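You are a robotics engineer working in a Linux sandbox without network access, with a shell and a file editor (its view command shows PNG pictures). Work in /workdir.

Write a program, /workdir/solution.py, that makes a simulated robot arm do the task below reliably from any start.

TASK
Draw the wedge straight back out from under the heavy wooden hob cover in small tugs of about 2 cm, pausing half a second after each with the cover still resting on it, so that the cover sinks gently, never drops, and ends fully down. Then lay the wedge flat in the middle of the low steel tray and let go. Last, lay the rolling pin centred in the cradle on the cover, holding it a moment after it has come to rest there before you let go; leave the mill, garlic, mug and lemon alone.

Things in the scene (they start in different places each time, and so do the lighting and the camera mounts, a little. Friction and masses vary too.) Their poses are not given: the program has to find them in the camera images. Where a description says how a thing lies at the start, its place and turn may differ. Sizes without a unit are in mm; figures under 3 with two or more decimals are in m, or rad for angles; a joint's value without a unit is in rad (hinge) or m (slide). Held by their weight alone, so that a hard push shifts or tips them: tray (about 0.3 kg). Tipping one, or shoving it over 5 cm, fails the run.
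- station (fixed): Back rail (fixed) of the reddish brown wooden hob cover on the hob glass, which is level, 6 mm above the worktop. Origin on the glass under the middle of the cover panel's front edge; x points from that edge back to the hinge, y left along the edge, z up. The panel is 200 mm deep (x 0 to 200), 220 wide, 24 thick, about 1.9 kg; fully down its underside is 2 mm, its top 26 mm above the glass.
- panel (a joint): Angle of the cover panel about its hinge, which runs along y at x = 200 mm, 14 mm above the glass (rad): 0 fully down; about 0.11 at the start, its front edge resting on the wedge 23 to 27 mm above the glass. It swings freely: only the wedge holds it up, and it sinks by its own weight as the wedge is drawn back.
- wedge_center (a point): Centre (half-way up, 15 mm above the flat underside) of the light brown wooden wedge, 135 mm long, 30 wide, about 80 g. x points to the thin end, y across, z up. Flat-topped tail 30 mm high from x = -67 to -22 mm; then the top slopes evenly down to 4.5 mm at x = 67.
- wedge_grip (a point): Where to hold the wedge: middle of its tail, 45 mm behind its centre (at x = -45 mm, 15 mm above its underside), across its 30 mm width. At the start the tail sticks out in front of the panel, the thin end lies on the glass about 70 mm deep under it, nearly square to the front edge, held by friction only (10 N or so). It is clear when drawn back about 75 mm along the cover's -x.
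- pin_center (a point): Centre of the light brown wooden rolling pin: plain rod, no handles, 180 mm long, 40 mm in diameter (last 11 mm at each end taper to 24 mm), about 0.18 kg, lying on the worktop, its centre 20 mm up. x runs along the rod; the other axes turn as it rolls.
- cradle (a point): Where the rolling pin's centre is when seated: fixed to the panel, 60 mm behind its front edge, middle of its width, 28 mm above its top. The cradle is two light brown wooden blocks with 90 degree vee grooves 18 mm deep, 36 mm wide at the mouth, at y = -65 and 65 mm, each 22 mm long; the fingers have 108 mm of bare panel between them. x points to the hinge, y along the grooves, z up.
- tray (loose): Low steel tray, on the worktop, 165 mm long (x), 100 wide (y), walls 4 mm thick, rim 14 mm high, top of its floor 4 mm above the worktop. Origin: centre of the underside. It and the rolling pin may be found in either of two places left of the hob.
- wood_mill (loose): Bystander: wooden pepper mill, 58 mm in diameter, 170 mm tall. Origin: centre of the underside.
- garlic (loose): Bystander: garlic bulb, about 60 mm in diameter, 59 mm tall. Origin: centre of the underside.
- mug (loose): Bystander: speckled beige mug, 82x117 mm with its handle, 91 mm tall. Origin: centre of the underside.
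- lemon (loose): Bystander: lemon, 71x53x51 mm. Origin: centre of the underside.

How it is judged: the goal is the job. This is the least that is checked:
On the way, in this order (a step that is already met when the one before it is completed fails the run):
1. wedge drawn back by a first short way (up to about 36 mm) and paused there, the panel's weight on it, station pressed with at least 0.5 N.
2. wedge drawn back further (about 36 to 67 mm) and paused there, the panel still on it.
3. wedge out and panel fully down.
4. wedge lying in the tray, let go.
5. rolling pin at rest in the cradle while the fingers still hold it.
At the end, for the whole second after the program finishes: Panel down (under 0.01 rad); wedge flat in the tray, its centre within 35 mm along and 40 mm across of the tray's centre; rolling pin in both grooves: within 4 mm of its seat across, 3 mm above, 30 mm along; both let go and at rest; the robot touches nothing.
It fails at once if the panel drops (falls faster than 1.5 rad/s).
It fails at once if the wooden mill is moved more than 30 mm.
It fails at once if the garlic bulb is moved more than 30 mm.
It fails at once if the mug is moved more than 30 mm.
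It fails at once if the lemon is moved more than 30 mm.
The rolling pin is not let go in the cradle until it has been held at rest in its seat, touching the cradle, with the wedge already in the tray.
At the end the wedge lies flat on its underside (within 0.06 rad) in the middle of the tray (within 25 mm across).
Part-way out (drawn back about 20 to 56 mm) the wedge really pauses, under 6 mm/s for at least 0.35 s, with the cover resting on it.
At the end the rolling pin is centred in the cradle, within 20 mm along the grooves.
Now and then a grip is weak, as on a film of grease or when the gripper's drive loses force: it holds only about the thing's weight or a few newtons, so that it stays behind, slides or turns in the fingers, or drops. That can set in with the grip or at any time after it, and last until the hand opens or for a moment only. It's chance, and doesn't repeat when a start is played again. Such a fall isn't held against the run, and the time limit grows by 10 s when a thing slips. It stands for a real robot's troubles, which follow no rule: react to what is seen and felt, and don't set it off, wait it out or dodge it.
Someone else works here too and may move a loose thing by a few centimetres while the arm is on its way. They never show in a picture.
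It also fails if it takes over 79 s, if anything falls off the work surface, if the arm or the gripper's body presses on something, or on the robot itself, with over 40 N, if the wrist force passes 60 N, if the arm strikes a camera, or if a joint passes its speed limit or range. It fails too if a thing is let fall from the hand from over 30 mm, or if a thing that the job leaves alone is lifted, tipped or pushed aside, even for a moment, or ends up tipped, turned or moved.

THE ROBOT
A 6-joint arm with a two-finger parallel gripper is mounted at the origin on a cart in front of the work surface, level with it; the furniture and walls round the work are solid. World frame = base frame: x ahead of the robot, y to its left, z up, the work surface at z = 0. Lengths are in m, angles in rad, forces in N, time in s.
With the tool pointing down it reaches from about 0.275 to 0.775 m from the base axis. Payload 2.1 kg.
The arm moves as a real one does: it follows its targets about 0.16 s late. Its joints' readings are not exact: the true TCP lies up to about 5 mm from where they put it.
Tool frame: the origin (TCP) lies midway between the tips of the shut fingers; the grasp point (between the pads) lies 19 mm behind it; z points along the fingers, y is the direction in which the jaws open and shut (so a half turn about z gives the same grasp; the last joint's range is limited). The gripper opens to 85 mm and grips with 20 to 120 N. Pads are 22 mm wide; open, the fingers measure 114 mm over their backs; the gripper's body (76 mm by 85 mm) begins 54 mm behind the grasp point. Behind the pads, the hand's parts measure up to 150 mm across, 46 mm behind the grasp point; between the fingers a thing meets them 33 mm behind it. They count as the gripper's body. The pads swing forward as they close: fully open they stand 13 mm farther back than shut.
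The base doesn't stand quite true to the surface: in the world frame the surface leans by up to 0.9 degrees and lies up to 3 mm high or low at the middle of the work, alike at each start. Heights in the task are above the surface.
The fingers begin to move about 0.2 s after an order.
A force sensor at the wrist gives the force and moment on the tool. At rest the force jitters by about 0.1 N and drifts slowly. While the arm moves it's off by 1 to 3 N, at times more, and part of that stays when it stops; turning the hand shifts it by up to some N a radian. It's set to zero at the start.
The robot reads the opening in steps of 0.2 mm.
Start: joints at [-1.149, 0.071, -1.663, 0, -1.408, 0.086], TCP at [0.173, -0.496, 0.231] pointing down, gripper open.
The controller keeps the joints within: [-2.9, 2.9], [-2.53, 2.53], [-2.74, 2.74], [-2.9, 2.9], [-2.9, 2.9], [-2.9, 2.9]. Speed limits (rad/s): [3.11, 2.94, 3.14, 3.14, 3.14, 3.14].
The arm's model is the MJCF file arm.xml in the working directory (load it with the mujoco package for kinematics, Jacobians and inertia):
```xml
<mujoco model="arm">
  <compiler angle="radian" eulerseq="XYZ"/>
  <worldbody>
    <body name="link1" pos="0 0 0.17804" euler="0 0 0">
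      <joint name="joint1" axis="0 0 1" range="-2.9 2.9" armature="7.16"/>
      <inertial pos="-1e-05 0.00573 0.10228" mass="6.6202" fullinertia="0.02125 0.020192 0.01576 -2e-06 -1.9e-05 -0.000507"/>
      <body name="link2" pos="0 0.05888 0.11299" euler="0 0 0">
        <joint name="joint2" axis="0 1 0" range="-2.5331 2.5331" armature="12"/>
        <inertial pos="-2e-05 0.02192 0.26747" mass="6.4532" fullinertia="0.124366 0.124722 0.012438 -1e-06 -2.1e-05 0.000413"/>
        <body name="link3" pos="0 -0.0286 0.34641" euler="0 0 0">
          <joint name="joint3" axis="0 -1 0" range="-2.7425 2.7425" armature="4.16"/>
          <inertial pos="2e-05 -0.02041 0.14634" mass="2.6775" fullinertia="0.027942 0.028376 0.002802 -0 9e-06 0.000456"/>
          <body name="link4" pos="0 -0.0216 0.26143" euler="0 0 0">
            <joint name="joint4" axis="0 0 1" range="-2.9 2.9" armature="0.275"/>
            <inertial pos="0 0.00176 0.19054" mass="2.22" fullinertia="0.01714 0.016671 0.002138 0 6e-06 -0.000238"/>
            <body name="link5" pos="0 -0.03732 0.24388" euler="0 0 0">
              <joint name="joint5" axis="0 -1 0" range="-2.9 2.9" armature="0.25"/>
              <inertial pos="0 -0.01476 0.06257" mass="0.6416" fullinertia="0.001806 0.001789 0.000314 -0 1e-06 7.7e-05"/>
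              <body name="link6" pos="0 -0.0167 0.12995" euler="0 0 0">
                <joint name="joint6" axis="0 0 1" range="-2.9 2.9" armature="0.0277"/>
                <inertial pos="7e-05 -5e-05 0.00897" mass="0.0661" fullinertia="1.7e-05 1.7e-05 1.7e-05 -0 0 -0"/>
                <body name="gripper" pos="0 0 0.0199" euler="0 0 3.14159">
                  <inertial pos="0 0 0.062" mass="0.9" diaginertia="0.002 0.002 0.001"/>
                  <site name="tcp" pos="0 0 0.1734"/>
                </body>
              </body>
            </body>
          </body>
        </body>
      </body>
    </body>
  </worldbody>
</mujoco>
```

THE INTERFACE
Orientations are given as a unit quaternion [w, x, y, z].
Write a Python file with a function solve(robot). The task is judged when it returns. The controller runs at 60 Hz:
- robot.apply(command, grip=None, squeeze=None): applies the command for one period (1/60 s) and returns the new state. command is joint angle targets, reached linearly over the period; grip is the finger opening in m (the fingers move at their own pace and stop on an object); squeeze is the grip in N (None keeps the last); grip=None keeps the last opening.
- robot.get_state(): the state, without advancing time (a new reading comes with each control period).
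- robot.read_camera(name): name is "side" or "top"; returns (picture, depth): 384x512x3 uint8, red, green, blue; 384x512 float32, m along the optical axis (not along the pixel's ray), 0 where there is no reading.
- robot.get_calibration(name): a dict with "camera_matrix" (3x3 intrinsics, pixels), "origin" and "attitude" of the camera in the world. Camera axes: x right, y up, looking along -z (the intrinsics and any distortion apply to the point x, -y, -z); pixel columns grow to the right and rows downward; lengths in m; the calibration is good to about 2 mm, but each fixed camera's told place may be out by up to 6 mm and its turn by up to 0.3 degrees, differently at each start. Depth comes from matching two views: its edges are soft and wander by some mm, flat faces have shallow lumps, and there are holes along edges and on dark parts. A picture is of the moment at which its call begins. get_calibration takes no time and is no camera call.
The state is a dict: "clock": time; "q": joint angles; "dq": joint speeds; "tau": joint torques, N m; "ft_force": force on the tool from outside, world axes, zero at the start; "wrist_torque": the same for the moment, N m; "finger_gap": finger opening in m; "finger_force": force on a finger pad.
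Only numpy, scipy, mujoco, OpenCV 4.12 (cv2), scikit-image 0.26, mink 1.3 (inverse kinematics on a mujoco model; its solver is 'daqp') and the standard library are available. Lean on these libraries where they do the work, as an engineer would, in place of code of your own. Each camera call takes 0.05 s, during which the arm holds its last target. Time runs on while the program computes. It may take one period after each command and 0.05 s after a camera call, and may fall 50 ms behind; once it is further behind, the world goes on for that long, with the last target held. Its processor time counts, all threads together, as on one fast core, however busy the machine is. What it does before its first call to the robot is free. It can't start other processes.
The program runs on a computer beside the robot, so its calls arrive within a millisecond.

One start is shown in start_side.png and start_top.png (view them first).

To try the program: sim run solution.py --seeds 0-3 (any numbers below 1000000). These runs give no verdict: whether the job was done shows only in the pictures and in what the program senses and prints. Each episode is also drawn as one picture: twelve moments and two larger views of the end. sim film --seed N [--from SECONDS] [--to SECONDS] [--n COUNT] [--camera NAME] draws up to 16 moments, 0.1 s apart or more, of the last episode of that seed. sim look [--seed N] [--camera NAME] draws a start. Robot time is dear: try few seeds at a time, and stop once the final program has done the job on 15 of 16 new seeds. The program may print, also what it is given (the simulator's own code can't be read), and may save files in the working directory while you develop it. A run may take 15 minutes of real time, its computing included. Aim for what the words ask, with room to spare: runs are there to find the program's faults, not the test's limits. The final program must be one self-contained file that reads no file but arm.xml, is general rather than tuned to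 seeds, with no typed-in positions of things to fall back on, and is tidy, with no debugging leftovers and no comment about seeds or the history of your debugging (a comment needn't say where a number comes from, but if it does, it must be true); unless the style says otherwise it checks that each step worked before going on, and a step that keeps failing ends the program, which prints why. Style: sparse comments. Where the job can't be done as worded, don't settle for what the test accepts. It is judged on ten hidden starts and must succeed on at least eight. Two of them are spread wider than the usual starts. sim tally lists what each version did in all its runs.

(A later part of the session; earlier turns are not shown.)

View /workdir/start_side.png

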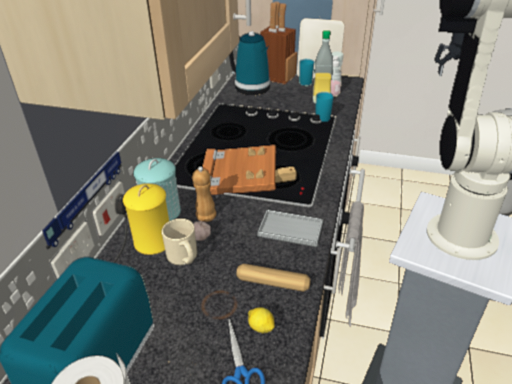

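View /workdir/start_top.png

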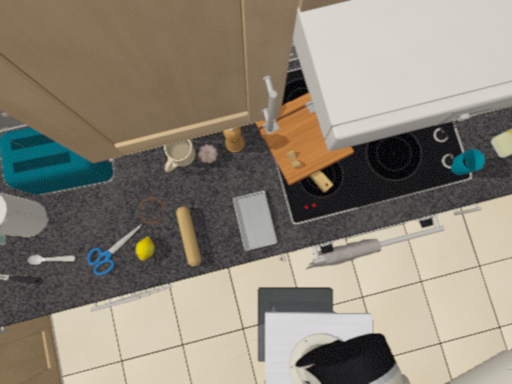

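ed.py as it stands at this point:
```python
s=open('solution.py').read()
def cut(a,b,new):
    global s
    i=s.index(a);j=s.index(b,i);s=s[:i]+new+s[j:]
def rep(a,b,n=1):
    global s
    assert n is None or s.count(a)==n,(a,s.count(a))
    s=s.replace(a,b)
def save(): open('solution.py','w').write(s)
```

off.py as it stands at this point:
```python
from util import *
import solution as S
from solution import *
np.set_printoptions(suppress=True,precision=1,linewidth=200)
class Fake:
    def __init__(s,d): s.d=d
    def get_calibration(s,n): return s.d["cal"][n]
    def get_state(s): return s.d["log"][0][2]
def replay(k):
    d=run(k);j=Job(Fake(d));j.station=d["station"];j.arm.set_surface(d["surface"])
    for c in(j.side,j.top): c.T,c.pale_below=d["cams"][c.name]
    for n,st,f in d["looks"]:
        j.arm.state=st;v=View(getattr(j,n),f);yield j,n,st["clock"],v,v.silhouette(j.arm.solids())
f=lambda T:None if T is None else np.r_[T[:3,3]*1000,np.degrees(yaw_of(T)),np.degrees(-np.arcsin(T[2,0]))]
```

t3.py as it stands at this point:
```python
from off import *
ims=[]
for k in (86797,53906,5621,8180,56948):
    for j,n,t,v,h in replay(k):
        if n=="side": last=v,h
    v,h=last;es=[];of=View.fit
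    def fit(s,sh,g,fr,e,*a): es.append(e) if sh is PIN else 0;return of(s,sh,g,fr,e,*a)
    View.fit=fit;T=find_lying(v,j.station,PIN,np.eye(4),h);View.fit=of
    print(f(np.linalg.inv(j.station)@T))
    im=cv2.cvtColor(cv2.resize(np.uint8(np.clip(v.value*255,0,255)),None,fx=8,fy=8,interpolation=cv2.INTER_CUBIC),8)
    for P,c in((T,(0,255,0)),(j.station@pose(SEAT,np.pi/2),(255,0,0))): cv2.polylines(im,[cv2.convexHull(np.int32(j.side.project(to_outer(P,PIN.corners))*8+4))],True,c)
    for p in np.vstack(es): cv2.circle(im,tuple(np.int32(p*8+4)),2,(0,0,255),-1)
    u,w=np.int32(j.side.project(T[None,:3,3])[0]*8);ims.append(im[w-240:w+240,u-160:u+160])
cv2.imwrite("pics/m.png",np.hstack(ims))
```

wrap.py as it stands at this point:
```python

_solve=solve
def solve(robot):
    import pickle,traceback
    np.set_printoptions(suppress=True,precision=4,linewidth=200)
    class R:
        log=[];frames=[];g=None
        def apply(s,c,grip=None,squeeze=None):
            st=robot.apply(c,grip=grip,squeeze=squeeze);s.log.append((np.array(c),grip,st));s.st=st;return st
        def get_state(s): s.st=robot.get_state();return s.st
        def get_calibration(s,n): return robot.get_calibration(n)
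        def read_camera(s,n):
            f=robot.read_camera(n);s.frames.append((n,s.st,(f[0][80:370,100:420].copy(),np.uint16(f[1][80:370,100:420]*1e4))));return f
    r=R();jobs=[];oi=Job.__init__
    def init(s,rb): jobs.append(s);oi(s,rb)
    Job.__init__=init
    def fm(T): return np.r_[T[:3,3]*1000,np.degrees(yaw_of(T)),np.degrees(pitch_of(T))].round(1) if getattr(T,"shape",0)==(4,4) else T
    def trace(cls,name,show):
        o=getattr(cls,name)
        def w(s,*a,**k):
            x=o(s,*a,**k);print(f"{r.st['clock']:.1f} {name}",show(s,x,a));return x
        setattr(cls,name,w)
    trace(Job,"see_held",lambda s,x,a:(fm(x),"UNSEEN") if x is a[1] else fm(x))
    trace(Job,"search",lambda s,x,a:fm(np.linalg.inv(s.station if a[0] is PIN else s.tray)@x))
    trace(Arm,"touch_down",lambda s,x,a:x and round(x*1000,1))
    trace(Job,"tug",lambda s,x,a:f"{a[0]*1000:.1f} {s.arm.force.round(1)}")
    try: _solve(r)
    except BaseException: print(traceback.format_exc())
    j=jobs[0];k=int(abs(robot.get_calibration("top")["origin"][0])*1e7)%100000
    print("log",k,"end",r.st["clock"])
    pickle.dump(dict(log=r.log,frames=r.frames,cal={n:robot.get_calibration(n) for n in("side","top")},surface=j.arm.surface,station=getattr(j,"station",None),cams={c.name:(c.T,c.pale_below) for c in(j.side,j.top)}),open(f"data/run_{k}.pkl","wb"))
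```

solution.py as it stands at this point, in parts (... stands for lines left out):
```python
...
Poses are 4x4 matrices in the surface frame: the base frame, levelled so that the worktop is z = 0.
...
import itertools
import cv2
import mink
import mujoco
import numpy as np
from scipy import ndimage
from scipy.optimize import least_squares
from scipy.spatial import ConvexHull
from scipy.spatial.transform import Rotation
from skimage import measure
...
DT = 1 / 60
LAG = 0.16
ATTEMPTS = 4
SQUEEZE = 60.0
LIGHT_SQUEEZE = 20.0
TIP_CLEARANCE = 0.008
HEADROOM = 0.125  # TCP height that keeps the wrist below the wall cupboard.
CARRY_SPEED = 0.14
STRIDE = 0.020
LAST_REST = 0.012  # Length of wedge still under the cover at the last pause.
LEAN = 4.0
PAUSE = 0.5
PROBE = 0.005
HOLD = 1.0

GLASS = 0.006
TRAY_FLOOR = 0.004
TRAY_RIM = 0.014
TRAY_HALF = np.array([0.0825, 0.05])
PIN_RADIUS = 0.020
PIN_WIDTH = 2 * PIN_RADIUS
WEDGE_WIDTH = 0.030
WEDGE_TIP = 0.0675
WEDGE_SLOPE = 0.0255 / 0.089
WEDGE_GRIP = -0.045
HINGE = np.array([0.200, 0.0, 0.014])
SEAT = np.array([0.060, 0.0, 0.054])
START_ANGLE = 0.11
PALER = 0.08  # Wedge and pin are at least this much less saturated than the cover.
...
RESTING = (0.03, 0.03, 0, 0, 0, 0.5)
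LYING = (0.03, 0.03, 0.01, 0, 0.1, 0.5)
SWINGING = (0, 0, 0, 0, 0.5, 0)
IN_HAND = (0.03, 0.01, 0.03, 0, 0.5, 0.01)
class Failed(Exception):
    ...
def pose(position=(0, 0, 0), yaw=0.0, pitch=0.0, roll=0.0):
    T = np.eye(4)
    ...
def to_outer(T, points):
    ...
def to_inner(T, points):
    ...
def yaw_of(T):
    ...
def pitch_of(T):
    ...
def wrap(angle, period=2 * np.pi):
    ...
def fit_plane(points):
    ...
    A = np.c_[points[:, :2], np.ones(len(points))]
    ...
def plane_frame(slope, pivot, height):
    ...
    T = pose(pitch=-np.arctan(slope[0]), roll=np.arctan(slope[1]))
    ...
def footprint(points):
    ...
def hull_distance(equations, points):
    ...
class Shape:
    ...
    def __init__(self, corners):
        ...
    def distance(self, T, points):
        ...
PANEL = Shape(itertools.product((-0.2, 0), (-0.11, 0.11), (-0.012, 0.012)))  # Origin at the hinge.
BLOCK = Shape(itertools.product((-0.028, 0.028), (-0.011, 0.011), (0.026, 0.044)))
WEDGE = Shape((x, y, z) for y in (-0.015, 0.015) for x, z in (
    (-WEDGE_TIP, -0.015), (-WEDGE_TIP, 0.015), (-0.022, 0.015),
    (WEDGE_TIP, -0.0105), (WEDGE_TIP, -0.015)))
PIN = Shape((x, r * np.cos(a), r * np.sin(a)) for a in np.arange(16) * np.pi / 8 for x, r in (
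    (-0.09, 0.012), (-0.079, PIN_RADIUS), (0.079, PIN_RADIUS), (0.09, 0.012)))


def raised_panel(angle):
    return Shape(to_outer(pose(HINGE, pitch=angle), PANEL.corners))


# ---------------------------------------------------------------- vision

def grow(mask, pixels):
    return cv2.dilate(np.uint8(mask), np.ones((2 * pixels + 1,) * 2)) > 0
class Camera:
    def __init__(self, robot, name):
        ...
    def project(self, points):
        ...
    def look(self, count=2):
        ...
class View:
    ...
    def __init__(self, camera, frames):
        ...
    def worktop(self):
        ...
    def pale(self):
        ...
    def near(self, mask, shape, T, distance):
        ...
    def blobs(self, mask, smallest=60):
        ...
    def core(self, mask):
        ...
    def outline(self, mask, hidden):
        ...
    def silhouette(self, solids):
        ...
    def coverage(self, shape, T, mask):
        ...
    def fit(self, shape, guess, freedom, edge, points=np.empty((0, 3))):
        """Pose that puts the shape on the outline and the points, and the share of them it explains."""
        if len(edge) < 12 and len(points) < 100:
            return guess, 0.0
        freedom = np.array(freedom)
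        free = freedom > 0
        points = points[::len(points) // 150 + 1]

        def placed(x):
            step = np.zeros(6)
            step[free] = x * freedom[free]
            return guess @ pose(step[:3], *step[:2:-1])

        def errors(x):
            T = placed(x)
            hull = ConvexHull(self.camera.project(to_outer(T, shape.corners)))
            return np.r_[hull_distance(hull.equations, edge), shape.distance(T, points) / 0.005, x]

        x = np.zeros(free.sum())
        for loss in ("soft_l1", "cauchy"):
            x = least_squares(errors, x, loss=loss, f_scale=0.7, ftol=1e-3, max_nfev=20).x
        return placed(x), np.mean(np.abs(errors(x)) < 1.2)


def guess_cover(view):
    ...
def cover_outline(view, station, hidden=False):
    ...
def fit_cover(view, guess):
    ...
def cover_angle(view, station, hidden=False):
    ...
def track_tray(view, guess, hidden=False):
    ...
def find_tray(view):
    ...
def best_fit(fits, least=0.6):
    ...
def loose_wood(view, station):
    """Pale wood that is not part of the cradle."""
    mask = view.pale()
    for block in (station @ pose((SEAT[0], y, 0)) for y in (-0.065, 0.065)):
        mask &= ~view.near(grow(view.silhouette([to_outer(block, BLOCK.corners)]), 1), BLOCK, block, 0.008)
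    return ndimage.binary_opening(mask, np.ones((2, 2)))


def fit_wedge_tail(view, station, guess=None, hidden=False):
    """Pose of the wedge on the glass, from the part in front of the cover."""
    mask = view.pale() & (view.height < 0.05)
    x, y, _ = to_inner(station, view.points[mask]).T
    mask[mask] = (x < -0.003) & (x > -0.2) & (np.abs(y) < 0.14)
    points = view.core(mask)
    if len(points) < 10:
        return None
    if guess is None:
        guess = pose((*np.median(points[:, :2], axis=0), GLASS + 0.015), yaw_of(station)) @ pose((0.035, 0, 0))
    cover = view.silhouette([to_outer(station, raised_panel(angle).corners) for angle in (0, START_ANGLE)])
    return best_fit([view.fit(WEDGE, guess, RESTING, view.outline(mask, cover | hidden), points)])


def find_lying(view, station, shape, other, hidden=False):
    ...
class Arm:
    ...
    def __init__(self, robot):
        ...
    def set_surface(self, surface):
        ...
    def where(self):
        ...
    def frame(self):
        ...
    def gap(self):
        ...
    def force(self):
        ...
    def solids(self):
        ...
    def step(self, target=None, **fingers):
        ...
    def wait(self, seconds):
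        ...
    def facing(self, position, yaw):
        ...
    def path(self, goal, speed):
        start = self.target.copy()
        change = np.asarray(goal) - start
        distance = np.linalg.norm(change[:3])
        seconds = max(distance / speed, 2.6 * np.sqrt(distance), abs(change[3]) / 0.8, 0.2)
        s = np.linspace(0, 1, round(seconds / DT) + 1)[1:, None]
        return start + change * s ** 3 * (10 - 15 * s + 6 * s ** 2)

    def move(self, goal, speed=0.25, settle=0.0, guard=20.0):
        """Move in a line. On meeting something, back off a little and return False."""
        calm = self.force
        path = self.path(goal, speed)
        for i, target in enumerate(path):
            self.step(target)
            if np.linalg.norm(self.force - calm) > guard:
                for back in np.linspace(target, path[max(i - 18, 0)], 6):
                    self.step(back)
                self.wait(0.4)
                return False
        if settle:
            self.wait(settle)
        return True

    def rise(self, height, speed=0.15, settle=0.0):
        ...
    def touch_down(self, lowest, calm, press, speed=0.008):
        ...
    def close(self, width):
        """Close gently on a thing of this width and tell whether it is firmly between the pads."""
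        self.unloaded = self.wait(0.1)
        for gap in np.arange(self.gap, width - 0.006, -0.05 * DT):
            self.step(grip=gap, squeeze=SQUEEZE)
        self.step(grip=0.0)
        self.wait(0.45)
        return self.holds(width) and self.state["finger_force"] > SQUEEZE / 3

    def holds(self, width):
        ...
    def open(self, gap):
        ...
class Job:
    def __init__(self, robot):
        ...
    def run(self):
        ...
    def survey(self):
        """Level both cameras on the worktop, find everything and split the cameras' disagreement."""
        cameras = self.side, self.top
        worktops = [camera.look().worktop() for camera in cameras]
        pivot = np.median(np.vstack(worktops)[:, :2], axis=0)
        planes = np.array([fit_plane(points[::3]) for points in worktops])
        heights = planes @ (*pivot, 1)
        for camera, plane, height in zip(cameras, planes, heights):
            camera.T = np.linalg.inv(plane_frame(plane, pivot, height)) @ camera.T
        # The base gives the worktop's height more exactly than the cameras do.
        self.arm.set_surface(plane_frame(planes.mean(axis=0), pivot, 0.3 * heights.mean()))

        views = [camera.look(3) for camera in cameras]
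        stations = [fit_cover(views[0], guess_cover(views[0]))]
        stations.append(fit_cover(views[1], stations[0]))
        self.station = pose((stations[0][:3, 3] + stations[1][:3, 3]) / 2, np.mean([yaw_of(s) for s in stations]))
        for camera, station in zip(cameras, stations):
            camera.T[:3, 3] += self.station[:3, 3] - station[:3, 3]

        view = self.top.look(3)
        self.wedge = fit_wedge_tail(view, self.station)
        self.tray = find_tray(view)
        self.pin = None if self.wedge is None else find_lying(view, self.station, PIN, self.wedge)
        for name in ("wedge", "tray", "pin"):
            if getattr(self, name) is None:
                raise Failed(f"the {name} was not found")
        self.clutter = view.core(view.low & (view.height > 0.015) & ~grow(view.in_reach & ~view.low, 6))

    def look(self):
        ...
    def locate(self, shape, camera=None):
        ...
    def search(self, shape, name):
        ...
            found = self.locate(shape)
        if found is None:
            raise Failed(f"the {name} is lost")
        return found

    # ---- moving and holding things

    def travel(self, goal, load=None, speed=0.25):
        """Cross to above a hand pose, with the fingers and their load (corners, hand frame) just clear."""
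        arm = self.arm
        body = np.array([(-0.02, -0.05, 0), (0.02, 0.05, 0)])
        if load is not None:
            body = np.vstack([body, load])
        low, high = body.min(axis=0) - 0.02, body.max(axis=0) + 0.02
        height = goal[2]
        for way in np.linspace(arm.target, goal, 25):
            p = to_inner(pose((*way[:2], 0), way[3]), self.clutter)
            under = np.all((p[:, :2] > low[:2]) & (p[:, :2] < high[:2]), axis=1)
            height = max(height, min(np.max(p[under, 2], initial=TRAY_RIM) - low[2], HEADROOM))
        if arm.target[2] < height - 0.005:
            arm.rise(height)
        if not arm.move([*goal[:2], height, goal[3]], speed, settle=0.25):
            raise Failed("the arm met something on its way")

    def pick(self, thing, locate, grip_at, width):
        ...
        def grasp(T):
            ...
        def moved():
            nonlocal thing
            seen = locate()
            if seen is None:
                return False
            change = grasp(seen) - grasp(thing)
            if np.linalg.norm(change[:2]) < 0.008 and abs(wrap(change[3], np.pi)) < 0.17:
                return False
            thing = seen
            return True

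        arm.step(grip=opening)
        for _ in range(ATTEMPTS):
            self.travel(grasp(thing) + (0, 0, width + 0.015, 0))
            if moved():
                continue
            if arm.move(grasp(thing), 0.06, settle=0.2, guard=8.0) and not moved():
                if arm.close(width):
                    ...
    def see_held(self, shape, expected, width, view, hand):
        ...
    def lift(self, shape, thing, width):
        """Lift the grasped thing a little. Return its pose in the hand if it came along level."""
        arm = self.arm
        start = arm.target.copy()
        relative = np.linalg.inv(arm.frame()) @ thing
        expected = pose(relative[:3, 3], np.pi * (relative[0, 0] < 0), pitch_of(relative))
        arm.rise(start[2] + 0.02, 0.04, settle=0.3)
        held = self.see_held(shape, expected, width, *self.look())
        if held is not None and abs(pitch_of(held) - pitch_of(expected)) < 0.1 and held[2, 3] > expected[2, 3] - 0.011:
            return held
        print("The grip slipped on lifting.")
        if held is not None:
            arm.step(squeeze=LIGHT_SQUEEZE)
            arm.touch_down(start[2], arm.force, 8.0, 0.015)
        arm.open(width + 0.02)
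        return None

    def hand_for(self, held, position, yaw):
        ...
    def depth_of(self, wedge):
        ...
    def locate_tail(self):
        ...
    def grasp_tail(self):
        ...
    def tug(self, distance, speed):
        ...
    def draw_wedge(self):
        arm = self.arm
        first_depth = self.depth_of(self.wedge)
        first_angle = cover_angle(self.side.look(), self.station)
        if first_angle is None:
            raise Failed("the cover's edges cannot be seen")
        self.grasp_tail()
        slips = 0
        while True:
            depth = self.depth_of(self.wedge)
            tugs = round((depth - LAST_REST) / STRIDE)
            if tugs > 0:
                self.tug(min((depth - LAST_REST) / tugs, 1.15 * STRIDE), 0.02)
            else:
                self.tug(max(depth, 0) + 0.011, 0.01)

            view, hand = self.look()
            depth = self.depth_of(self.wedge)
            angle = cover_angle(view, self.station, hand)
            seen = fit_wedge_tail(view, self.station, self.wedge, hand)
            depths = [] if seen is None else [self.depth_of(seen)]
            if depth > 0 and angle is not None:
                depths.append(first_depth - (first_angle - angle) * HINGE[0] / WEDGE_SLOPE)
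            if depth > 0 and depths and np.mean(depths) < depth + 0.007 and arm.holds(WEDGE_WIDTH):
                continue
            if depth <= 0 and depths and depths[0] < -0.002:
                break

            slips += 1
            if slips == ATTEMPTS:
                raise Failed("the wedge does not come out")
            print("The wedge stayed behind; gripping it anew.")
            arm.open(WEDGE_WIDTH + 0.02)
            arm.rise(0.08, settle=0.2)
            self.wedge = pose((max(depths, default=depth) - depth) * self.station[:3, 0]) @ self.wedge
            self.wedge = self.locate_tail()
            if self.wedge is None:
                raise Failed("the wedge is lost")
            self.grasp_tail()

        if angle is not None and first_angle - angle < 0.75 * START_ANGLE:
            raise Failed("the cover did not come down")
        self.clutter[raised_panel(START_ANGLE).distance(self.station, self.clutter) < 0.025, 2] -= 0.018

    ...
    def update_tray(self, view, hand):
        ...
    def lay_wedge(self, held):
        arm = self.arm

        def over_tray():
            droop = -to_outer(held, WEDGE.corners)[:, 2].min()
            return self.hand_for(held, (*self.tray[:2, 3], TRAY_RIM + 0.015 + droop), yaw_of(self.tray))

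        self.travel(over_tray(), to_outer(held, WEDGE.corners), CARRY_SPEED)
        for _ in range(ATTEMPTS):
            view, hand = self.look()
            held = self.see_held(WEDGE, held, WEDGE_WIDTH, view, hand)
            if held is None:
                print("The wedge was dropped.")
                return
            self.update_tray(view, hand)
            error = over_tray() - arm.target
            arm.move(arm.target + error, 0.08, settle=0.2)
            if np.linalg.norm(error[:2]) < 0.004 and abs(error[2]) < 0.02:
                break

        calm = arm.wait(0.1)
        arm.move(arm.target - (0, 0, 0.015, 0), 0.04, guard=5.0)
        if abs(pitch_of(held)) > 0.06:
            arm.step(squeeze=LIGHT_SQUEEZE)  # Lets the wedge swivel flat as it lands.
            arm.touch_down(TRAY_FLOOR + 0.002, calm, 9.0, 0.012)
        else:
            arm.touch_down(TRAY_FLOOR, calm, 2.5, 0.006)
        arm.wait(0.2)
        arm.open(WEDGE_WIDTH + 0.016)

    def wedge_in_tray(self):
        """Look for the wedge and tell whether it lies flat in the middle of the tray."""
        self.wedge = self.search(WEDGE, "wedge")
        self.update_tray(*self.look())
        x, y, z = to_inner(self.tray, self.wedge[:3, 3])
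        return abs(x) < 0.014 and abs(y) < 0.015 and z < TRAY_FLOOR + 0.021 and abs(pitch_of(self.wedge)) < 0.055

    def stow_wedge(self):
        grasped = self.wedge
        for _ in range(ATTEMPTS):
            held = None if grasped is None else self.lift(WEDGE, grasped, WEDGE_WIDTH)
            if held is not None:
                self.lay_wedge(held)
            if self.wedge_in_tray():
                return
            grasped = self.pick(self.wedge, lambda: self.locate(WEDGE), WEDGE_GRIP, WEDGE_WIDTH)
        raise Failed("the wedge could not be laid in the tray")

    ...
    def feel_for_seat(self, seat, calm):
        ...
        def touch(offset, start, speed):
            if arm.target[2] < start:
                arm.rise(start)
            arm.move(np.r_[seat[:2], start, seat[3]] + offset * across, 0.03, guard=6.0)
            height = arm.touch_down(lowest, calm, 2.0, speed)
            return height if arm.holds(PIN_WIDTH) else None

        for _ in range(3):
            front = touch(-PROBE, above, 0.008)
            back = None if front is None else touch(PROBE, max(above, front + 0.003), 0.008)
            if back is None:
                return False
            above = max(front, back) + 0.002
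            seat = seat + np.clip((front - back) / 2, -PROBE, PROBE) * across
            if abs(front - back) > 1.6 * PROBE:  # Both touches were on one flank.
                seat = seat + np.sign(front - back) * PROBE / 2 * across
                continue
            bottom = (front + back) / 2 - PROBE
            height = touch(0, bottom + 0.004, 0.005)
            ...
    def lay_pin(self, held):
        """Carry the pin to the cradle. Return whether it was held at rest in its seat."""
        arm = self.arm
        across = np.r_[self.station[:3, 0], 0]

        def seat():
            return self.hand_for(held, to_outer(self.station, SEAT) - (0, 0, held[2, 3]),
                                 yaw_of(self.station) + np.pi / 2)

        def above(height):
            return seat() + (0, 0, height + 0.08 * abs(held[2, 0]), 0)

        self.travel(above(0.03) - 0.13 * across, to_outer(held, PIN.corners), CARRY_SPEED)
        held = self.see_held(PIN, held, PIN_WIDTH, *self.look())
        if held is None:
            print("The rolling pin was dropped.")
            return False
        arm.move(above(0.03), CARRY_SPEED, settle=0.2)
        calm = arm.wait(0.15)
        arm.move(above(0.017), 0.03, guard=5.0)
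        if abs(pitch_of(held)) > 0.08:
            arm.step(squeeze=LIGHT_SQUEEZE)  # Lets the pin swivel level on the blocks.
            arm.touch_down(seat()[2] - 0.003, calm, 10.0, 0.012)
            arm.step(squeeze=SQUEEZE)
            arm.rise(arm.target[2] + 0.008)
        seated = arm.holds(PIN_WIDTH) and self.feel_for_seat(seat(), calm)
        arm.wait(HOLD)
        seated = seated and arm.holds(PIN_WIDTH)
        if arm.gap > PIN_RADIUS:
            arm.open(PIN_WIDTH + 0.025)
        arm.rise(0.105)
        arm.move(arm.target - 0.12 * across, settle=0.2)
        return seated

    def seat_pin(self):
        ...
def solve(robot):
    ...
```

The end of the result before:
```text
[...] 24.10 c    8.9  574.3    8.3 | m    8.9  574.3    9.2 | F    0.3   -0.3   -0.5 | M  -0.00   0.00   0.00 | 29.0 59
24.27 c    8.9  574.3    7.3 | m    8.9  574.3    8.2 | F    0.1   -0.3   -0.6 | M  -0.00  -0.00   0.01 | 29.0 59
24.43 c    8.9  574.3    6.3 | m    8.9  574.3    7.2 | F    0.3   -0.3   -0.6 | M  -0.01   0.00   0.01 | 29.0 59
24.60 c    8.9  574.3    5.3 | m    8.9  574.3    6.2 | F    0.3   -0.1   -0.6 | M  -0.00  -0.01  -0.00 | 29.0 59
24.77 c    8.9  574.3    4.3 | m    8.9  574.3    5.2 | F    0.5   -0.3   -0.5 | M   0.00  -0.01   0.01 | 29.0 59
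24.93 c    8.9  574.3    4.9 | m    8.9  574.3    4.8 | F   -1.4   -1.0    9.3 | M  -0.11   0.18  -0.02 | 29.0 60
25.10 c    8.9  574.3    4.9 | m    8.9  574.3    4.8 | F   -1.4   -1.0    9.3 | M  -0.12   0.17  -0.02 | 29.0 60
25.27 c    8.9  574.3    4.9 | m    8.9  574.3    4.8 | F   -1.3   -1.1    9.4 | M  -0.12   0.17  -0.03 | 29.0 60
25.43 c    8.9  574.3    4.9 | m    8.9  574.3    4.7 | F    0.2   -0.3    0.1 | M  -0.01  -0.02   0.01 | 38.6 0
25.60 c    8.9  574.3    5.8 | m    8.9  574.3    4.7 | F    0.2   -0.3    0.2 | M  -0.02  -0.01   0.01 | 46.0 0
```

```bash
cd /workdir; python - <<'E'
from ed import *
rep("len(points) // 150 + 1","len(points) // 70 + 1")
cut("    def move(self","    def rise",'''    def move(self, goal, speed=0.25, settle=0.0, guard=20.0, until=None):
        """Move in a line, or until told. On meeting something, back off a little and return False."""
        calm = self.force
        path = self.path(goal, speed)
        for i, target in enumerate(path):
            self.step(target)
            if np.linalg.norm(self.force - calm) > guard:
                for back in np.linspace(target, path[max(i - 18, 0)], 6):
                    self.step(back)
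                self.wait(0.4)
                return False
            if i and until is not None and until():
                for share in np.linspace(1, 0, 12):
                    self.step(self.target + share * (target - path[i - 1]))
                break
        if settle:
            self.wait(settle)
        return True

''')
rep('''        return self.holds(width) and self.state["finger_force"] > SQUEEZE / 3
''','''        return self.holds(width) and self.firm()

    def tighten(self, width):
        """Take a new grip on a resting thing if the present one feels weak."""
        if self.holds(width) and not self.firm():
            print("The grip is weak; gripping anew.")
            self.open(width + 0.016)
            self.wait(0.2)
            return self.close(width)
        return self.holds(width)

    def firm(self):
        return self.state["finger_force"] > SQUEEZE / 2
''')
rep("if arm.close(width):","if arm.close(width) or arm.tighten(width):")
rep("np.mean(depths) < depth + 0.007 and arm.holds(WEDGE_WIDTH)","np.mean(depths) < depth + 0.007 and arm.tighten(WEDGE_WIDTH)")
cut("    def travel(","    def pick",'''    def tallest_under(self, hand, body, margin):
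        """Height of what stands under a body, given by its corners in the frame of this hand pose."""
        p = to_inner(pose((*hand[:2], 0), hand[3]), self.clutter)
        under = (p > body.min(axis=0) - margin) & (p < body.max(axis=0) + margin)
        return np.max(p[under[:, 0] & under[:, 1], 2], initial=0.0)

    def travel(self, goal, body=FINGERS, speed=0.25, until=None):
        """Cross to above a hand pose, with the body just clear of what stands on the way."""
        arm = self.arm
        tallest = max(self.tallest_under(hand, body, 0.02) for hand in np.linspace(arm.target, goal, 20))
        height = max(goal[2], min(max(tallest, TRAY_RIM) + 0.02 - body[:, 2].min(), HEADROOM))
        if arm.target[2] < height - 0.005:
            arm.rise(height)
        if not arm.move([*goal[:2], height, goal[3]], speed, settle=0.25, until=until):
            raise Failed("the arm met something on its way")

    def carry(self, goal, shape, held, width):
        """Carry the held thing. If the grip weakens, put it down on a free spot and return False."""
        arm = self.arm
        body = np.vstack([FINGERS, to_outer(held, shape.corners)])

        def must_stop(margin=0.03):
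            return not arm.firm() and (not arm.holds(width) or not self.tallest_under(arm.target, body, margin))

        self.travel(goal, body, CARRY_SPEED, must_stop)
        if not must_stop(0.0):
            return True
        print("The grip gave way; putting the thing down.")
        self.put_down(width, TIP_CLEARANCE)
        return False

    def put_down(self, width, height):
        arm = self.arm
        if arm.holds(width):
            arm.step(squeeze=LIGHT_SQUEEZE)
            calm = arm.force
            if arm.touch_down(height + 0.02, calm, 8.0, 0.06) is None:
                arm.touch_down(height - 0.002, calm, 8.0, 0.012)
            arm.wait(0.2)
        arm.open(width + 0.02)

''')
rep('''        if held is not None:
            arm.step(squeeze=LIGHT_SQUEEZE)
            arm.touch_down(start[2], arm.force, 8.0, 0.015)
        arm.open(width + 0.02)
''','''        self.put_down(width, start[2])
''')
rep('''        start = arm.target.copy()
        relative''','''        arm.tighten(width)
        start = arm.target.copy()
        relative''')
rep('''        if held is not None and abs(pitch_of(held) - pitch_of(expected)) < 0.1 and held[2, 3] > expected[2, 3] - 0.011:
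            return held
''','''        if held is not None and arm.firm():
            if abs(pitch_of(held) - pitch_of(expected)) < 0.1 and held[2, 3] > expected[2, 3] - 0.011:
                return held
''')
rep('''        self.travel(over_tray(), to_outer(held, WEDGE.corners), CARRY_SPEED)
''','''        if not self.carry(over_tray(), WEDGE, held, WEDGE_WIDTH):
            return
''')
rep('''        self.travel(above(0.03) - 0.13 * across, to_outer(held, PIN.corners), CARRY_SPEED)
''','''        if not self.carry(above(0.03) - 0.13 * across, PIN, held, PIN_WIDTH):
            return False
''')
rep("\n\ndef raised_panel","FINGERS = np.array([(-0.02, -0.045, 0), (0.02, 0.045, 0)])\n\n\ndef raised_panel")
rep('''        self.clutter = view.core(view.low & (view.height > 0.015) & ~grow(view.in_reach & ~view.low, 6))
''','''        raised = view.low & (view.height > 0.018) & ~grow(view.in_reach & ~view.low, 6)
        raised &= ~view.near(raised, WEDGE, self.wedge, 0.012)
        tray = [(*(TRAY_HALF * share), TRAY_RIM) for share in itertools.product(np.linspace(-1, 1, 7), repeat=2)]
        self.clutter = np.vstack([view.core(raised)[::2], to_outer(self.tray, tray)])
''')
rep('''            if arm.target[2] < start:
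                arm.rise(start)
''','''            arm.rise(max(start, min(arm.target[2] + 0.003, above)))
''')
rep("bottom + 0.004, 0.005)","bottom + 0.005, 0.005)")
rep("touch(PROBE, max(above, front + 0.003), 0.008)","touch(PROBE, max(above, front + 0.004), 0.008)")
rep("above = max(front, back) + 0.002","above = max(front, back) + 0.003")
rep("above(0.017)","above(0.015)")
rep("arm.move(arm.target - (0, 0, 0.015, 0), 0.04, guard=5.0)","arm.move(arm.target - (0, 0, 0.017, 0), 0.025, guard=5.0)")
save()
E
cat solution.py wrap.py > dev.py; sim run dev.py --seeds 6-11
```

```text
seed 6: ran (48.66 s, 0.14 s of it while the program computed)
  peaks (forces smoothed over 0.04 s; joint_speed as a share of its limit): {'wrist_N': 17.76, 'joint_speed': 0.63}
  printed:
    7.6 tug 20.0 [3.7 1.8 2.4]
    9.4 tug 20.0 [4.2 1.8 5.4]
    11.1 tug 20.0 [4.1 2.3 4.7]
    14.2 tug 23.0 [ 1.5 -0.2  3.6]
    15.1 see_held [ -45.1    0.2    5.7 -179.9   -1.2]
    20.2 see_held [-43.1  -0.5   5.4 180.    1.3]
    21.0 see_held [-42.7  -1.    4.5 179.7   0.2]
    24.1 touch_down 13.3
    25.7 search [ 1.7 -0.3 18.3 -2.4 -2.4]
    The grip is weak; gripping anew.
    32.5 see_held [  3.   -1.3  13.1 179.3   1.4]
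    36.2 see_held [  1.9  -1.6  12.6 179.4  -0.2]
    40.1 touch_down 51.4
    42.0 touch_down 53.5
    43.5 touch_down 48.3
    47.2 search [60.2  0.8 54.9 88.1 -0.8]
    Done.
    log 34873 end 47.2083
seed 7: ran (49.55 s, 0.2 s of it while the program computed)
  peaks (forces smoothed over 0.04 s; joint_speed as a share of its limit): {'wrist_N': 17.37, 'joint_speed': 0.45}
  printed:
    8.1 tug 19.4 [1.  3.1 4.4]
    9.8 tug 19.4 [2.4 1.9 4.9]
    11.6 tug 19.4 [2.4 1.7 5.2]
    14.6 tug 23.0 [-0.   0.   0.1]
    The grip is weak; gripping anew.
    17.2 see_held [43.5 -0.6  5.4 -0.2 -0.2]
    21.6 see_held [47.6 -2.2  5.6 -3.7  1.2]
    22.4 see_held [48.5 -2.6  4.5 -3.6  1.6]
    25.8 touch_down 12.5
    27.4 search [ -0.4   1.7  15.9 177.4   1.8]
    32.6 see_held [-0.4 -2.7 10.5 -0.  -0.1]
    35.8 see_held [-2.3  0.1 10.5 -0.1  2.3]
    40.5 touch_down 49.7
    42.9 touch_down 55.4
    44.3 touch_down 48.9
    48.1 search [58.2 -5.  52.7 88.5 -1.8]
    Done.
    log 99500 end 48.0833
seed 8: ran (48.83 s, 0.14 s of it while the program computed)
  peaks (forces smoothed over 0.04 s; joint_speed as a share of its limit): {'wrist_N': 17.83, 'joint_speed': 0.59}; upsets: ['tray was moved 16 mm at 20.8 s']
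  printed:
    10.7 tug 22.7 [1.2 2.6 1.2]
    12.6 tug 22.7 [2.8 2.8 5.9]
    14.5 tug 22.7 [2.1 2.8 3.9]
    17.5 tug 23.0 [1.1 1.7 5. ]
    18.4 see_held [ -37.6    3.     6.5 -180.    -0.1]
    22.2 see_held [ -42.8   -8.3    6.  -179.8   -1.3]
    23.1 see_held [ -42.7   -8.5    6.1 -179.8   -1.5]
    26.2 touch_down 12.5
    27.9 search [ 0.7  0.6 18.5 -0.3 -1.8]
    32.9 see_held [  2.3  -8.2  11.5 178.9  -0.8]
    35.6 see_held [  8.7  -7.3  10.6 179.1  -1.3]
    39.9 touch_down 51.5
    42.1 touch_down 55.4
    43.6 touch_down 49.2
    47.4 search [58.8  2.5 53.5 90.6  1.4]
    Done.
    log 44433 end 47.375
seed 9: ran (47.12 s, 0.2 s of it while the program computed)
  peaks (forces smoothed over 0.04 s; joint_speed as a share of its limit): {'wrist_N': 15.75, 'joint_speed': 0.56}; upsets: ['tray was moved 22 mm at 17.6 s']
  printed:
    8.1 tug 19.4 [0.3 1.4 0.5]
    9.8 tug 19.4 [1.9 1.4 6.2]
    11.5 tug 19.4 [1.7 1.2 5.7]
    14.6 tug 23.0 [0.9 0.3 4.8]
    15.5 see_held [ -45.4    2.4    5.6 -179.9   -0.3]
    19.0 see_held [ -35.9    0.4    6.2 -179.9   -1. ]
    19.9 see_held [ -36.5    1.1    7.3 -179.7   -0.1]
    22.8 touch_down 11.3
    24.5 search [ 0.9  0.5 18.1  0.  -1.7]
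    29.6 see_held [-1.7 -2.8 10.8  0.   0.1]
    34.3 see_held [-3.1  4.  10.   0.2 -0.7]
    38.4 touch_down 52.6
    40.4 touch_down 56.7
    41.9 touch_down 50.4
    45.6 search [59.5  3.1 53.8 89.2 -0.5]
    Done.
    log 32546 end 45.6417
seed 10: ran (47.03 s, 0.07 s of it while the program computed)
  peaks (forces smoothed over 0.04 s; joint_speed as a share of its limit): {'wrist_N': 14.18, 'joint_speed': 0.58}
  printed:
    7.8 tug 19.5 [1.5 1.9 3.3]
    9.6 tug 19.5 [2.3 1.4 5.2]
    11.3 tug 19.5 [2.4 1.3 5. ]
    14.4 tug 23.0 [1.6 0.2 5. ]
    15.3 see_held [-44.4   0.4   5.8 179.8   0.2]
    19.3 see_held [-44.6   1.6   8.3 179.8  -0.4]
    20.1 see_held [-44.9   1.6   8.2 179.7  -0.5]
    23.0 touch_down 10.6
    24.7 search [ -0.9  -0.2  18.3 177.5  -1.8]
    29.8 see_held [-1.3  0.2 11.1  0.1  0. ]
    34.4 see_held [-0.3 -0.5  9.9  0.1 -0.7]
    38.4 touch_down 54.1
    40.4 touch_down 56.6
    41.9 touch_down 50.8
    45.6 search [60.9  0.4 52.4 88.4 -1.2]
    Done.
    log 83620 end 45.625
seed 11: ran (46.1 s, 0.12 s of it while the program computed)
  peaks (forces smoothed over 0.04 s; joint_speed as a share of its limit): {'wrist_N': 18.51, 'joint_speed': 0.34}
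  printed:
    8.0 tug 19.1 [2.6 2.3 2.4]
    9.7 tug 19.1 [3.9 1.7 5.5]
    11.4 tug 19.1 [3.3 2.  5.2]
    14.4 tug 23.0 [1.5 0.8 3.9]
    15.3 see_held [44.1 -2.4  5.5  0.   0.4]
    17.9 see_held [46.9 -4.3  5.1  0.1  0.8]
    18.7 see_held [46.3 -3.6  5.5  0.1  0.8]
    21.9 touch_down 12.1
    23.5 search [ 0.9  0.9 17.8 -0.8  1.8]
    28.5 see_held [-0.6 -5.  10.7 -1.2  0.5]
    32.3 see_held [ 5.1 -1.9  8.  -1.2  1.1]
    37.1 touch_down 49.4
    39.5 touch_down 56.4
    40.9 touch_down 49.6
    44.6 search [58.  10.8 54.4 88.3  2.3]
    Done.
    log 61781 end 44.65
seed 6 drawn, picture: /workdir/pics/film_23_6.png
seed 7 drawn, picture: /workdir/pics/film_23_7.png
seed 8 drawn, picture: /workdir/pics/film_23_8.png
seed 9 drawn, picture: /workdir/pics/film_23_9.png
seed 10 drawn, picture: /workdir/pics/film_23_10.png
seed 11 drawn, picture: /workdir/pics/film_23_11.png
6 run
```

```bash
cd /workdir; cat > t3.py <<'E'
from off import *
ims=[];W=None
for j,n,t,v,h in replay(44433):
    if t>15: break
    es=[];of=View.fit
    def fit(s,sh,g,fr,e,*a): es.append(e) if sh is WEDGE else 0;return of(s,sh,g,fr,e,*a)
    if W is None and n=="side": continue
    View.fit=fit;T=fit_wedge_tail(v,j.station,W,h);View.fit=of
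    print(n,t,None if T is None else (f(np.linalg.inv(j.station)@T),j.depth_of(T)),cover_angle(v,j.station,h),[len(e) for e in es],j.arm.where()*1000)
    if T is None: continue
    W=T;c=v.camera
    im=cv2.cvtColor(cv2.resize(np.uint8(np.clip(v.value*255,0,255)),None,fx=8,fy=8,interpolation=cv2.INTER_CUBIC),8)
    cv2.polylines(im,[cv2.convexHull(np.int32(c.project(to_outer(T,WEDGE.corners))*8+4))],True,(0,255,0))
    for p in np.vstack(es): cv2.circle(im,tuple(np.int32(p*8+4)),2,(0,0,255),-1)
    u,w=np.int32(c.project(T[None,:3,3])[0]*8);ims.append(im[w-200:w+200,u-140:u+240])
ims=(ims+[ims[0]*0]*10)[:10]
cv2.imwrite("pics/m.png",np.vstack([np.hstack(ims[:5]),np.hstack(ims[5:])]))
E
python t3.py
```

View /workdir/pics/m.png

View /workdir/pics/film_23_11.png

```text
top 0.0 (array([  1.6, -12.2,  15. ,  12. ,  -0. ]), np.float64(0.07072242446578893)) 0.103477763462115 [66] [  169.   -495.5   225.8 -1236.1]
side 0.0 (array([  5.4, -10.3,  15. ,  13.7,  -0. ]), np.float64(0.07448257550178992)) 0.11067030358598312 [53] [  169.   -495.5   225.8 -1236.1]
top 0.0 (array([  1.7, -12.4,  15. ,  11.9,  -0. ]), np.float64(0.07081300283327949)) 0.10338465431988955 [66] [  169.   -495.5   225.8 -1236.1]
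side 0.0 (array([  5.7, -12.4,  15. ,  11. ,  -0. ]), np.float64(0.07478815451110253)) 0.11077380305762245 [55] [  169.   -495.5   225.8 -1236.1]
side 3.5083 (array([  5.5, -11.5,  15. ,  11.8,  -0. ]), np.float64(0.07463573653114988)) 0.11106821590365233 [39] [  537.7   -47.1    74.8 -2416.1]
side 4.8083 (array([11. , -9.2, 15. , 13.5, -0. ]), np.float64(0.08016211407541306)) 0.11172291078131652 [9] [  538.1   -46.5    14.5 -2415.8]
side 6.0583 (array([  5.6, -10.9,  15. ,  12.7,  -0. ]), np.float64(0.07471302701719111)) 0.11072427777045864 [36] [  544.8   -40.2    75.5 -2390.6]
side 7.3917 None 0.11271929304963359 [3] [  545.5   -40.2    14.5 -2390.2]
side 10.675 (array([-16.5, -13.9,  15. ,  11.6,  -0. ]), np.float64(0.05267660901606163)) 0.07903423961761592 [25] [  525.5   -51.4    14.1 -2390.2]
side 12.575 (array([-39.3, -13.1,  15. ,  12.8,  -0. ]), np.float64(0.029843741677319766)) 0.04639117119856687 [41] [  506.2   -62.5    14.1 -2390.1]
side 14.475 (array([-63.4, -13.4,  15. ,  13.6,  -0. ]), np.float64(0.005686788826036826)) 0.010323904085030339 [55] [  486.1   -73.8    14.  -2390.2]
```

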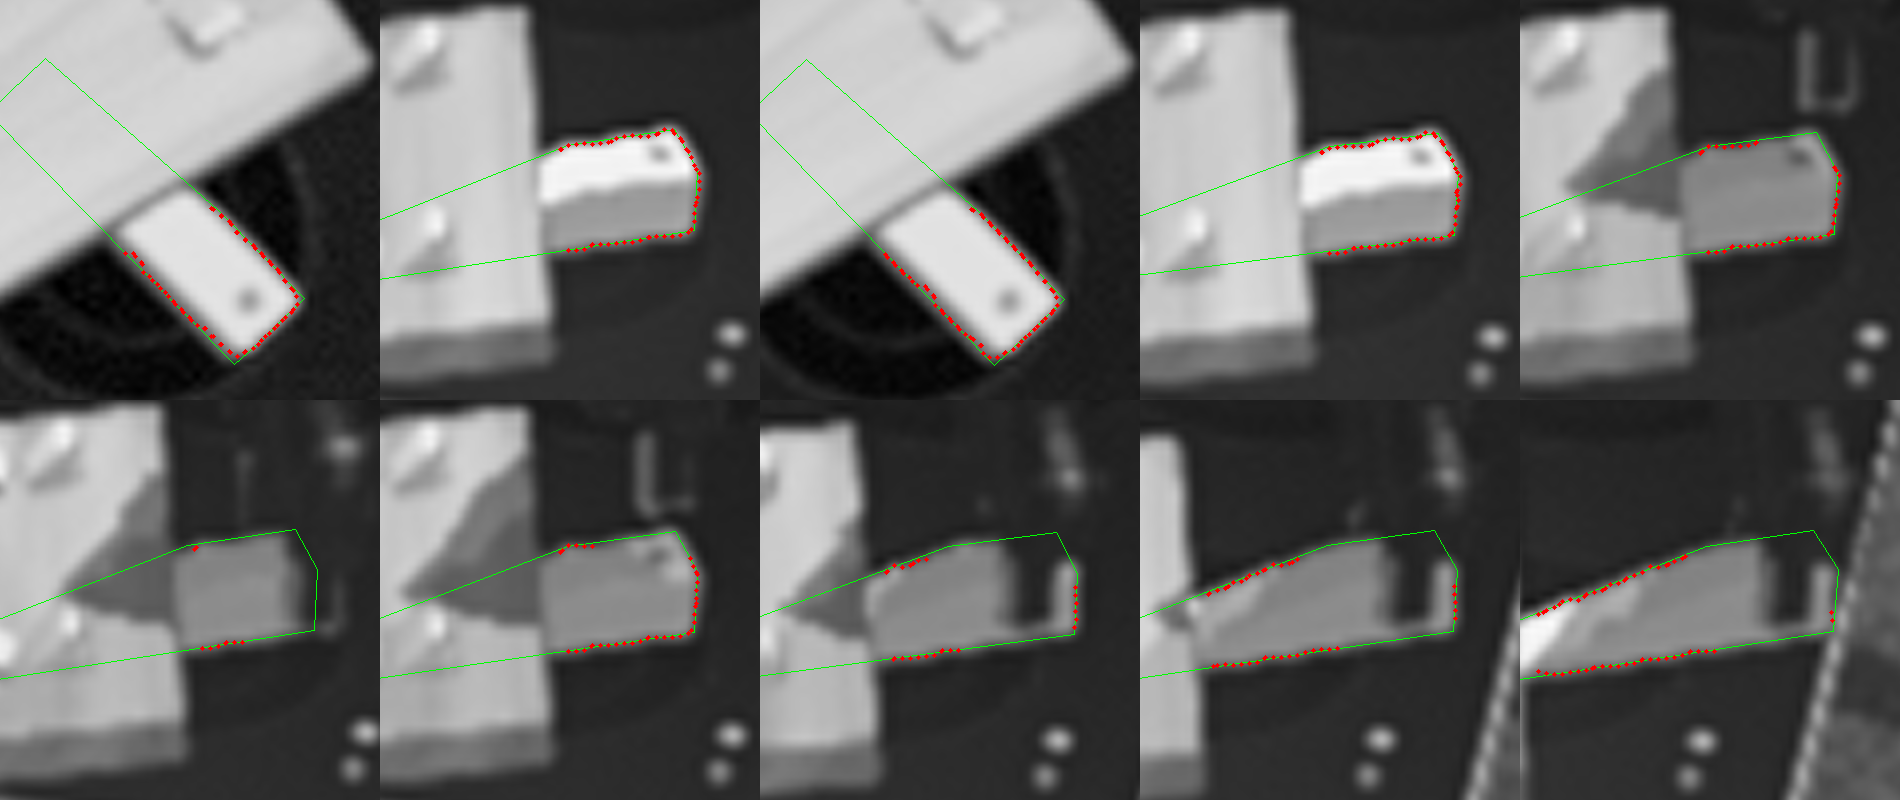

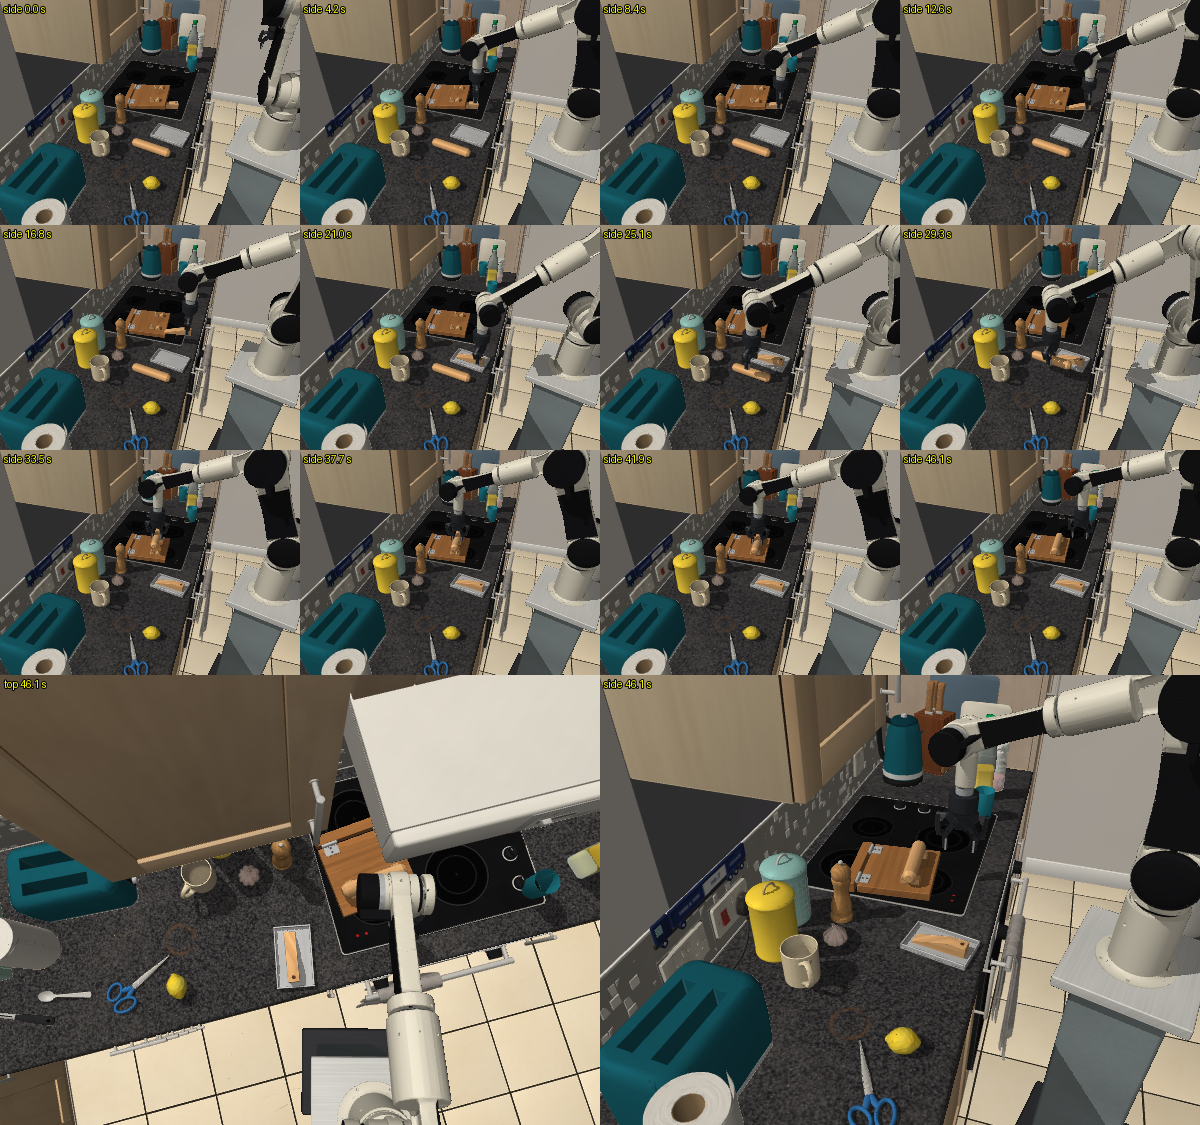

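```bash
cd /workdir; python - <<'E'
from ed import *
rep("guess=None, hidden=False):","guess=None, hidden=False, least_outline=28):")
rep('''    return best_fit([view.fit(WEDGE, guess, RESTING, view.outline(mask, cover | hidden), points)])''','''    edge = view.outline(mask, cover | hidden)
    return best_fit([view.fit(WEDGE, guess, RESTING, edge, points)]) if len(edge) >= least_outline else None''')
rep("seen = fit_wedge_tail(view, self.station, self.wedge, hand)","seen = fit_wedge_tail(view, self.station, self.wedge, hand, least_outline=18)")
rep("max(depth, 0) + 0.011","max(depth, 0) + 0.012")
cut("        x, y, z = to_inner(self.tray","    def stow_wedge",'''        _, y, z = to_inner(self.tray, self.wedge[:3, 3])
        corners = to_inner(self.tray, to_outer(self.wedge, WEDGE.corners))
        room = (TRAY_HALF - TRAY_WALL - np.abs(corners[:, :2])).min()
        return room > 0.001 and abs(y) < 0.015 and z < TRAY_FLOOR + 0.021 and abs(pitch_of(self.wedge)) < 0.1

''')
rep("TRAY_RIM = 0.014\n","TRAY_WALL = 0.004\nTRAY_RIM = 0.014\n")
save()
s=open('wrap.py').read()
s=s.replace('''            st=robot.apply(c,grip=grip,squeeze=squeeze);''','''            on=False
            if s.fault and s.st["clock"]>s.fault[0]:
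                if grip is not None and grip>s.fault[1]: s.fault=None
                else: grip=s.fault[1];on=True
            st=dict(robot.apply(c,grip=grip,squeeze=squeeze))
            if on and s.fault[2]: st["finger_force"]=60.
            if on and s.fault[3] and s.st["clock"]>s.fault[0]+s.fault[3]: s.fault=None;robot.apply(c,grip=0.)
            ''').replace("log=[];frames=[];g=None","log=[];frames=[];fault=FAULTS.get(int(abs(robot.get_calibration('top')['origin'][0])*1e7)%100000)")
open('wrap.py','w').write(s)
E
(cat solution.py; echo "FAULTS={44433:(7.9,.031,1,0),32546:(32.5,.046,0,.6),83620:(17.3,.0299,0,0),61781:(16.5,.036,0,.6)}"; cat wrap.py) > dev.py; sim run dev.py --seeds 8-11
```

```text
seed 8: ran (51.57 s, 0.13 s of it while the program computed)
  peaks (forces smoothed over 0.04 s; joint_speed as a share of its limit): {'wrist_N': 17.82, 'joint_speed': 0.59}; upsets: ['tray was moved 16 mm at 24.5 s']
  printed:
    7.9 tug 19.6 [1.3 2.6 1.4]
    9.7 tug 19.6 [ 1.1  0.6 -0.2]
    The wedge stayed behind; gripping it anew.
    16.2 tug 20.8 [1.4 2.8 1.5]
    18.0 tug 20.8 [2.7 2.7 5.4]
    21.2 tug 24.0 [0.9 1.6 4.7]
    22.1 see_held [ -43.     1.5    6.5 -179.9    0.6]
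    25.8 see_held [ -48.1   -8.9    6.8 -175.4    1.4]
    26.8 see_held [ -48.3  -10.     5.9 -177.8   -1.3]
    29.9 touch_down 12.6
    31.5 search [ 0.5  0.9 18.2  1.5 -1.6]
    36.5 see_held [  2.1  -8.3  11.4 179.2  -0.4]
    39.3 see_held [  8.3  -6.7  12.9 179.3   0.7]
    43.1 touch_down 52.4
    44.8 touch_down 55.1
    46.4 touch_down 49.2
    50.1 search [60.8  1.6 52.9 88.7  1.3]
    Done.
    log 44433 end 50.1083
seed 9: ran (38.93 s, 0.08 s of it while the program computed)
  peaks (forces smoothed over 0.04 s; joint_speed as a share of its limit): {'wrist_N': 15.73, 'joint_speed': 0.56}; upsets: ['tray was moved 22 mm at 17.7 s']
  printed:
    8.1 tug 19.4 [0.2 1.4 0.6]
    9.8 tug 19.4 [1.7 1.3 6.2]
    11.6 tug 19.4 [1.8 1.3 5.5]
    14.7 tug 24.0 [0.8 0.2 4.9]
    15.6 see_held [ -45.5    2.3    5.7 -179.9   -0.1]
    19.1 see_held [ -36.1    0.3    6.7 -179.8   -0.4]
    20.0 see_held [ -36.7    1.2    7.2 -179.7   -0.4]
    23.0 touch_down 11.3
    24.6 search [ 0.4  0.8 17.7  0.4 -1.3]
    29.8 see_held [-1.7 -2.9 10.7 -0.2  0.3]
    The grip gave way; putting the thing down.
    Stopped: the rolling pin is lost.
    log 32546 end 37.4333
seed 10: ran (47.62 s, 0.15 s of it while the program computed)
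  peaks (forces smoothed over 0.04 s; joint_speed as a share of its limit): {'wrist_N': 14.18, 'joint_speed': 0.58}
  printed:
    7.8 tug 19.5 [1.5 1.9 3.3]
    9.6 tug 19.5 [2.3 1.4 5.2]
    11.3 tug 19.5 [2.4 1.3 5. ]
    14.5 tug 24.0 [1.6 0.2 4.8]
    15.4 see_held [-44.2   2.4   4.3 179.7   0.1]
    19.4 see_held [-45.3   2.6   9.2 179.6  -0.5]
    20.2 see_held [-45.    2.1   8.9 179.5  -0.2]
    23.0 touch_down 10.4
    24.6 search [ -1.   -0.2  18.8 177.1  -2.1]
    29.7 see_held [-1.1 -0.1 10.8 -0.1  0.2]
    34.4 see_held [-2.  -0.7  8.5 -0.1  1.2]
    38.6 touch_down 53.9
    40.9 touch_down 56.7
    42.4 touch_down 50.8
    46.1 search [62.   0.  52.1 89.4 -2.4]
    Done.
    log 83620 end 46.1417
seed 11: ran (52.69 s, 0.12 s of it while the program computed)
  peaks (forces smoothed over 0.04 s; joint_speed as a share of its limit): {'wrist_N': 18.52, 'joint_speed': 0.42}
  printed:
    8.0 tug 19.1 [2.3 2.3 2.4]
    9.7 tug 19.1 [3.9 1.8 5.5]
    11.4 tug 19.1 [3.6 1.9 4.8]
    14.6 tug 24.0 [1.5 0.8 4.2]
    15.5 see_held [44.3 -2.4  5.5  0.1  0.3]
    The grip gave way; putting the thing down.
    18.4 search [  -1.9 -160.    18.4   31.3   -4.3]
    22.9 see_held [43.7 -1.1 10.4 -0.1 -5.2]
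    25.1 see_held [46.9 -1.2 12.7 -0.  -3.6]
    25.8 see_held [47.6 -3.8  9.8  0.1 -4.5]
    26.4 see_held [47.5 -3.8 10.2  0.3 -4.4]
    26.9 see_held [47.5 -3.3 10.6  0.4 -4.5]
    29.5 touch_down None
    31.1 search [-0.9 -0.9 17.7 -2.3  1.9]
    36.1 see_held [-0.4 -5.1 10.7 -1.5  0.7]
    39.9 see_held [ 4.6 -2.6 11.  -1.4 -0.6]
    44.3 touch_down 49.2
    46.1 touch_down 56.8
    47.5 touch_down 50.0
    51.2 search [56.7  7.3 53.5 90.   1.5]
    Done.
    log 61781 end 51.2417
seed 8 drawn, picture: /workdir/pics/film_27_8.png
seed 9 drawn, picture: /workdir/pics/film_27_9.png
seed 10 drawn, picture: /workdir/pics/film_27_10.png
seed 11 drawn, picture: /workdir/pics/film_27_11.png
4 run
```

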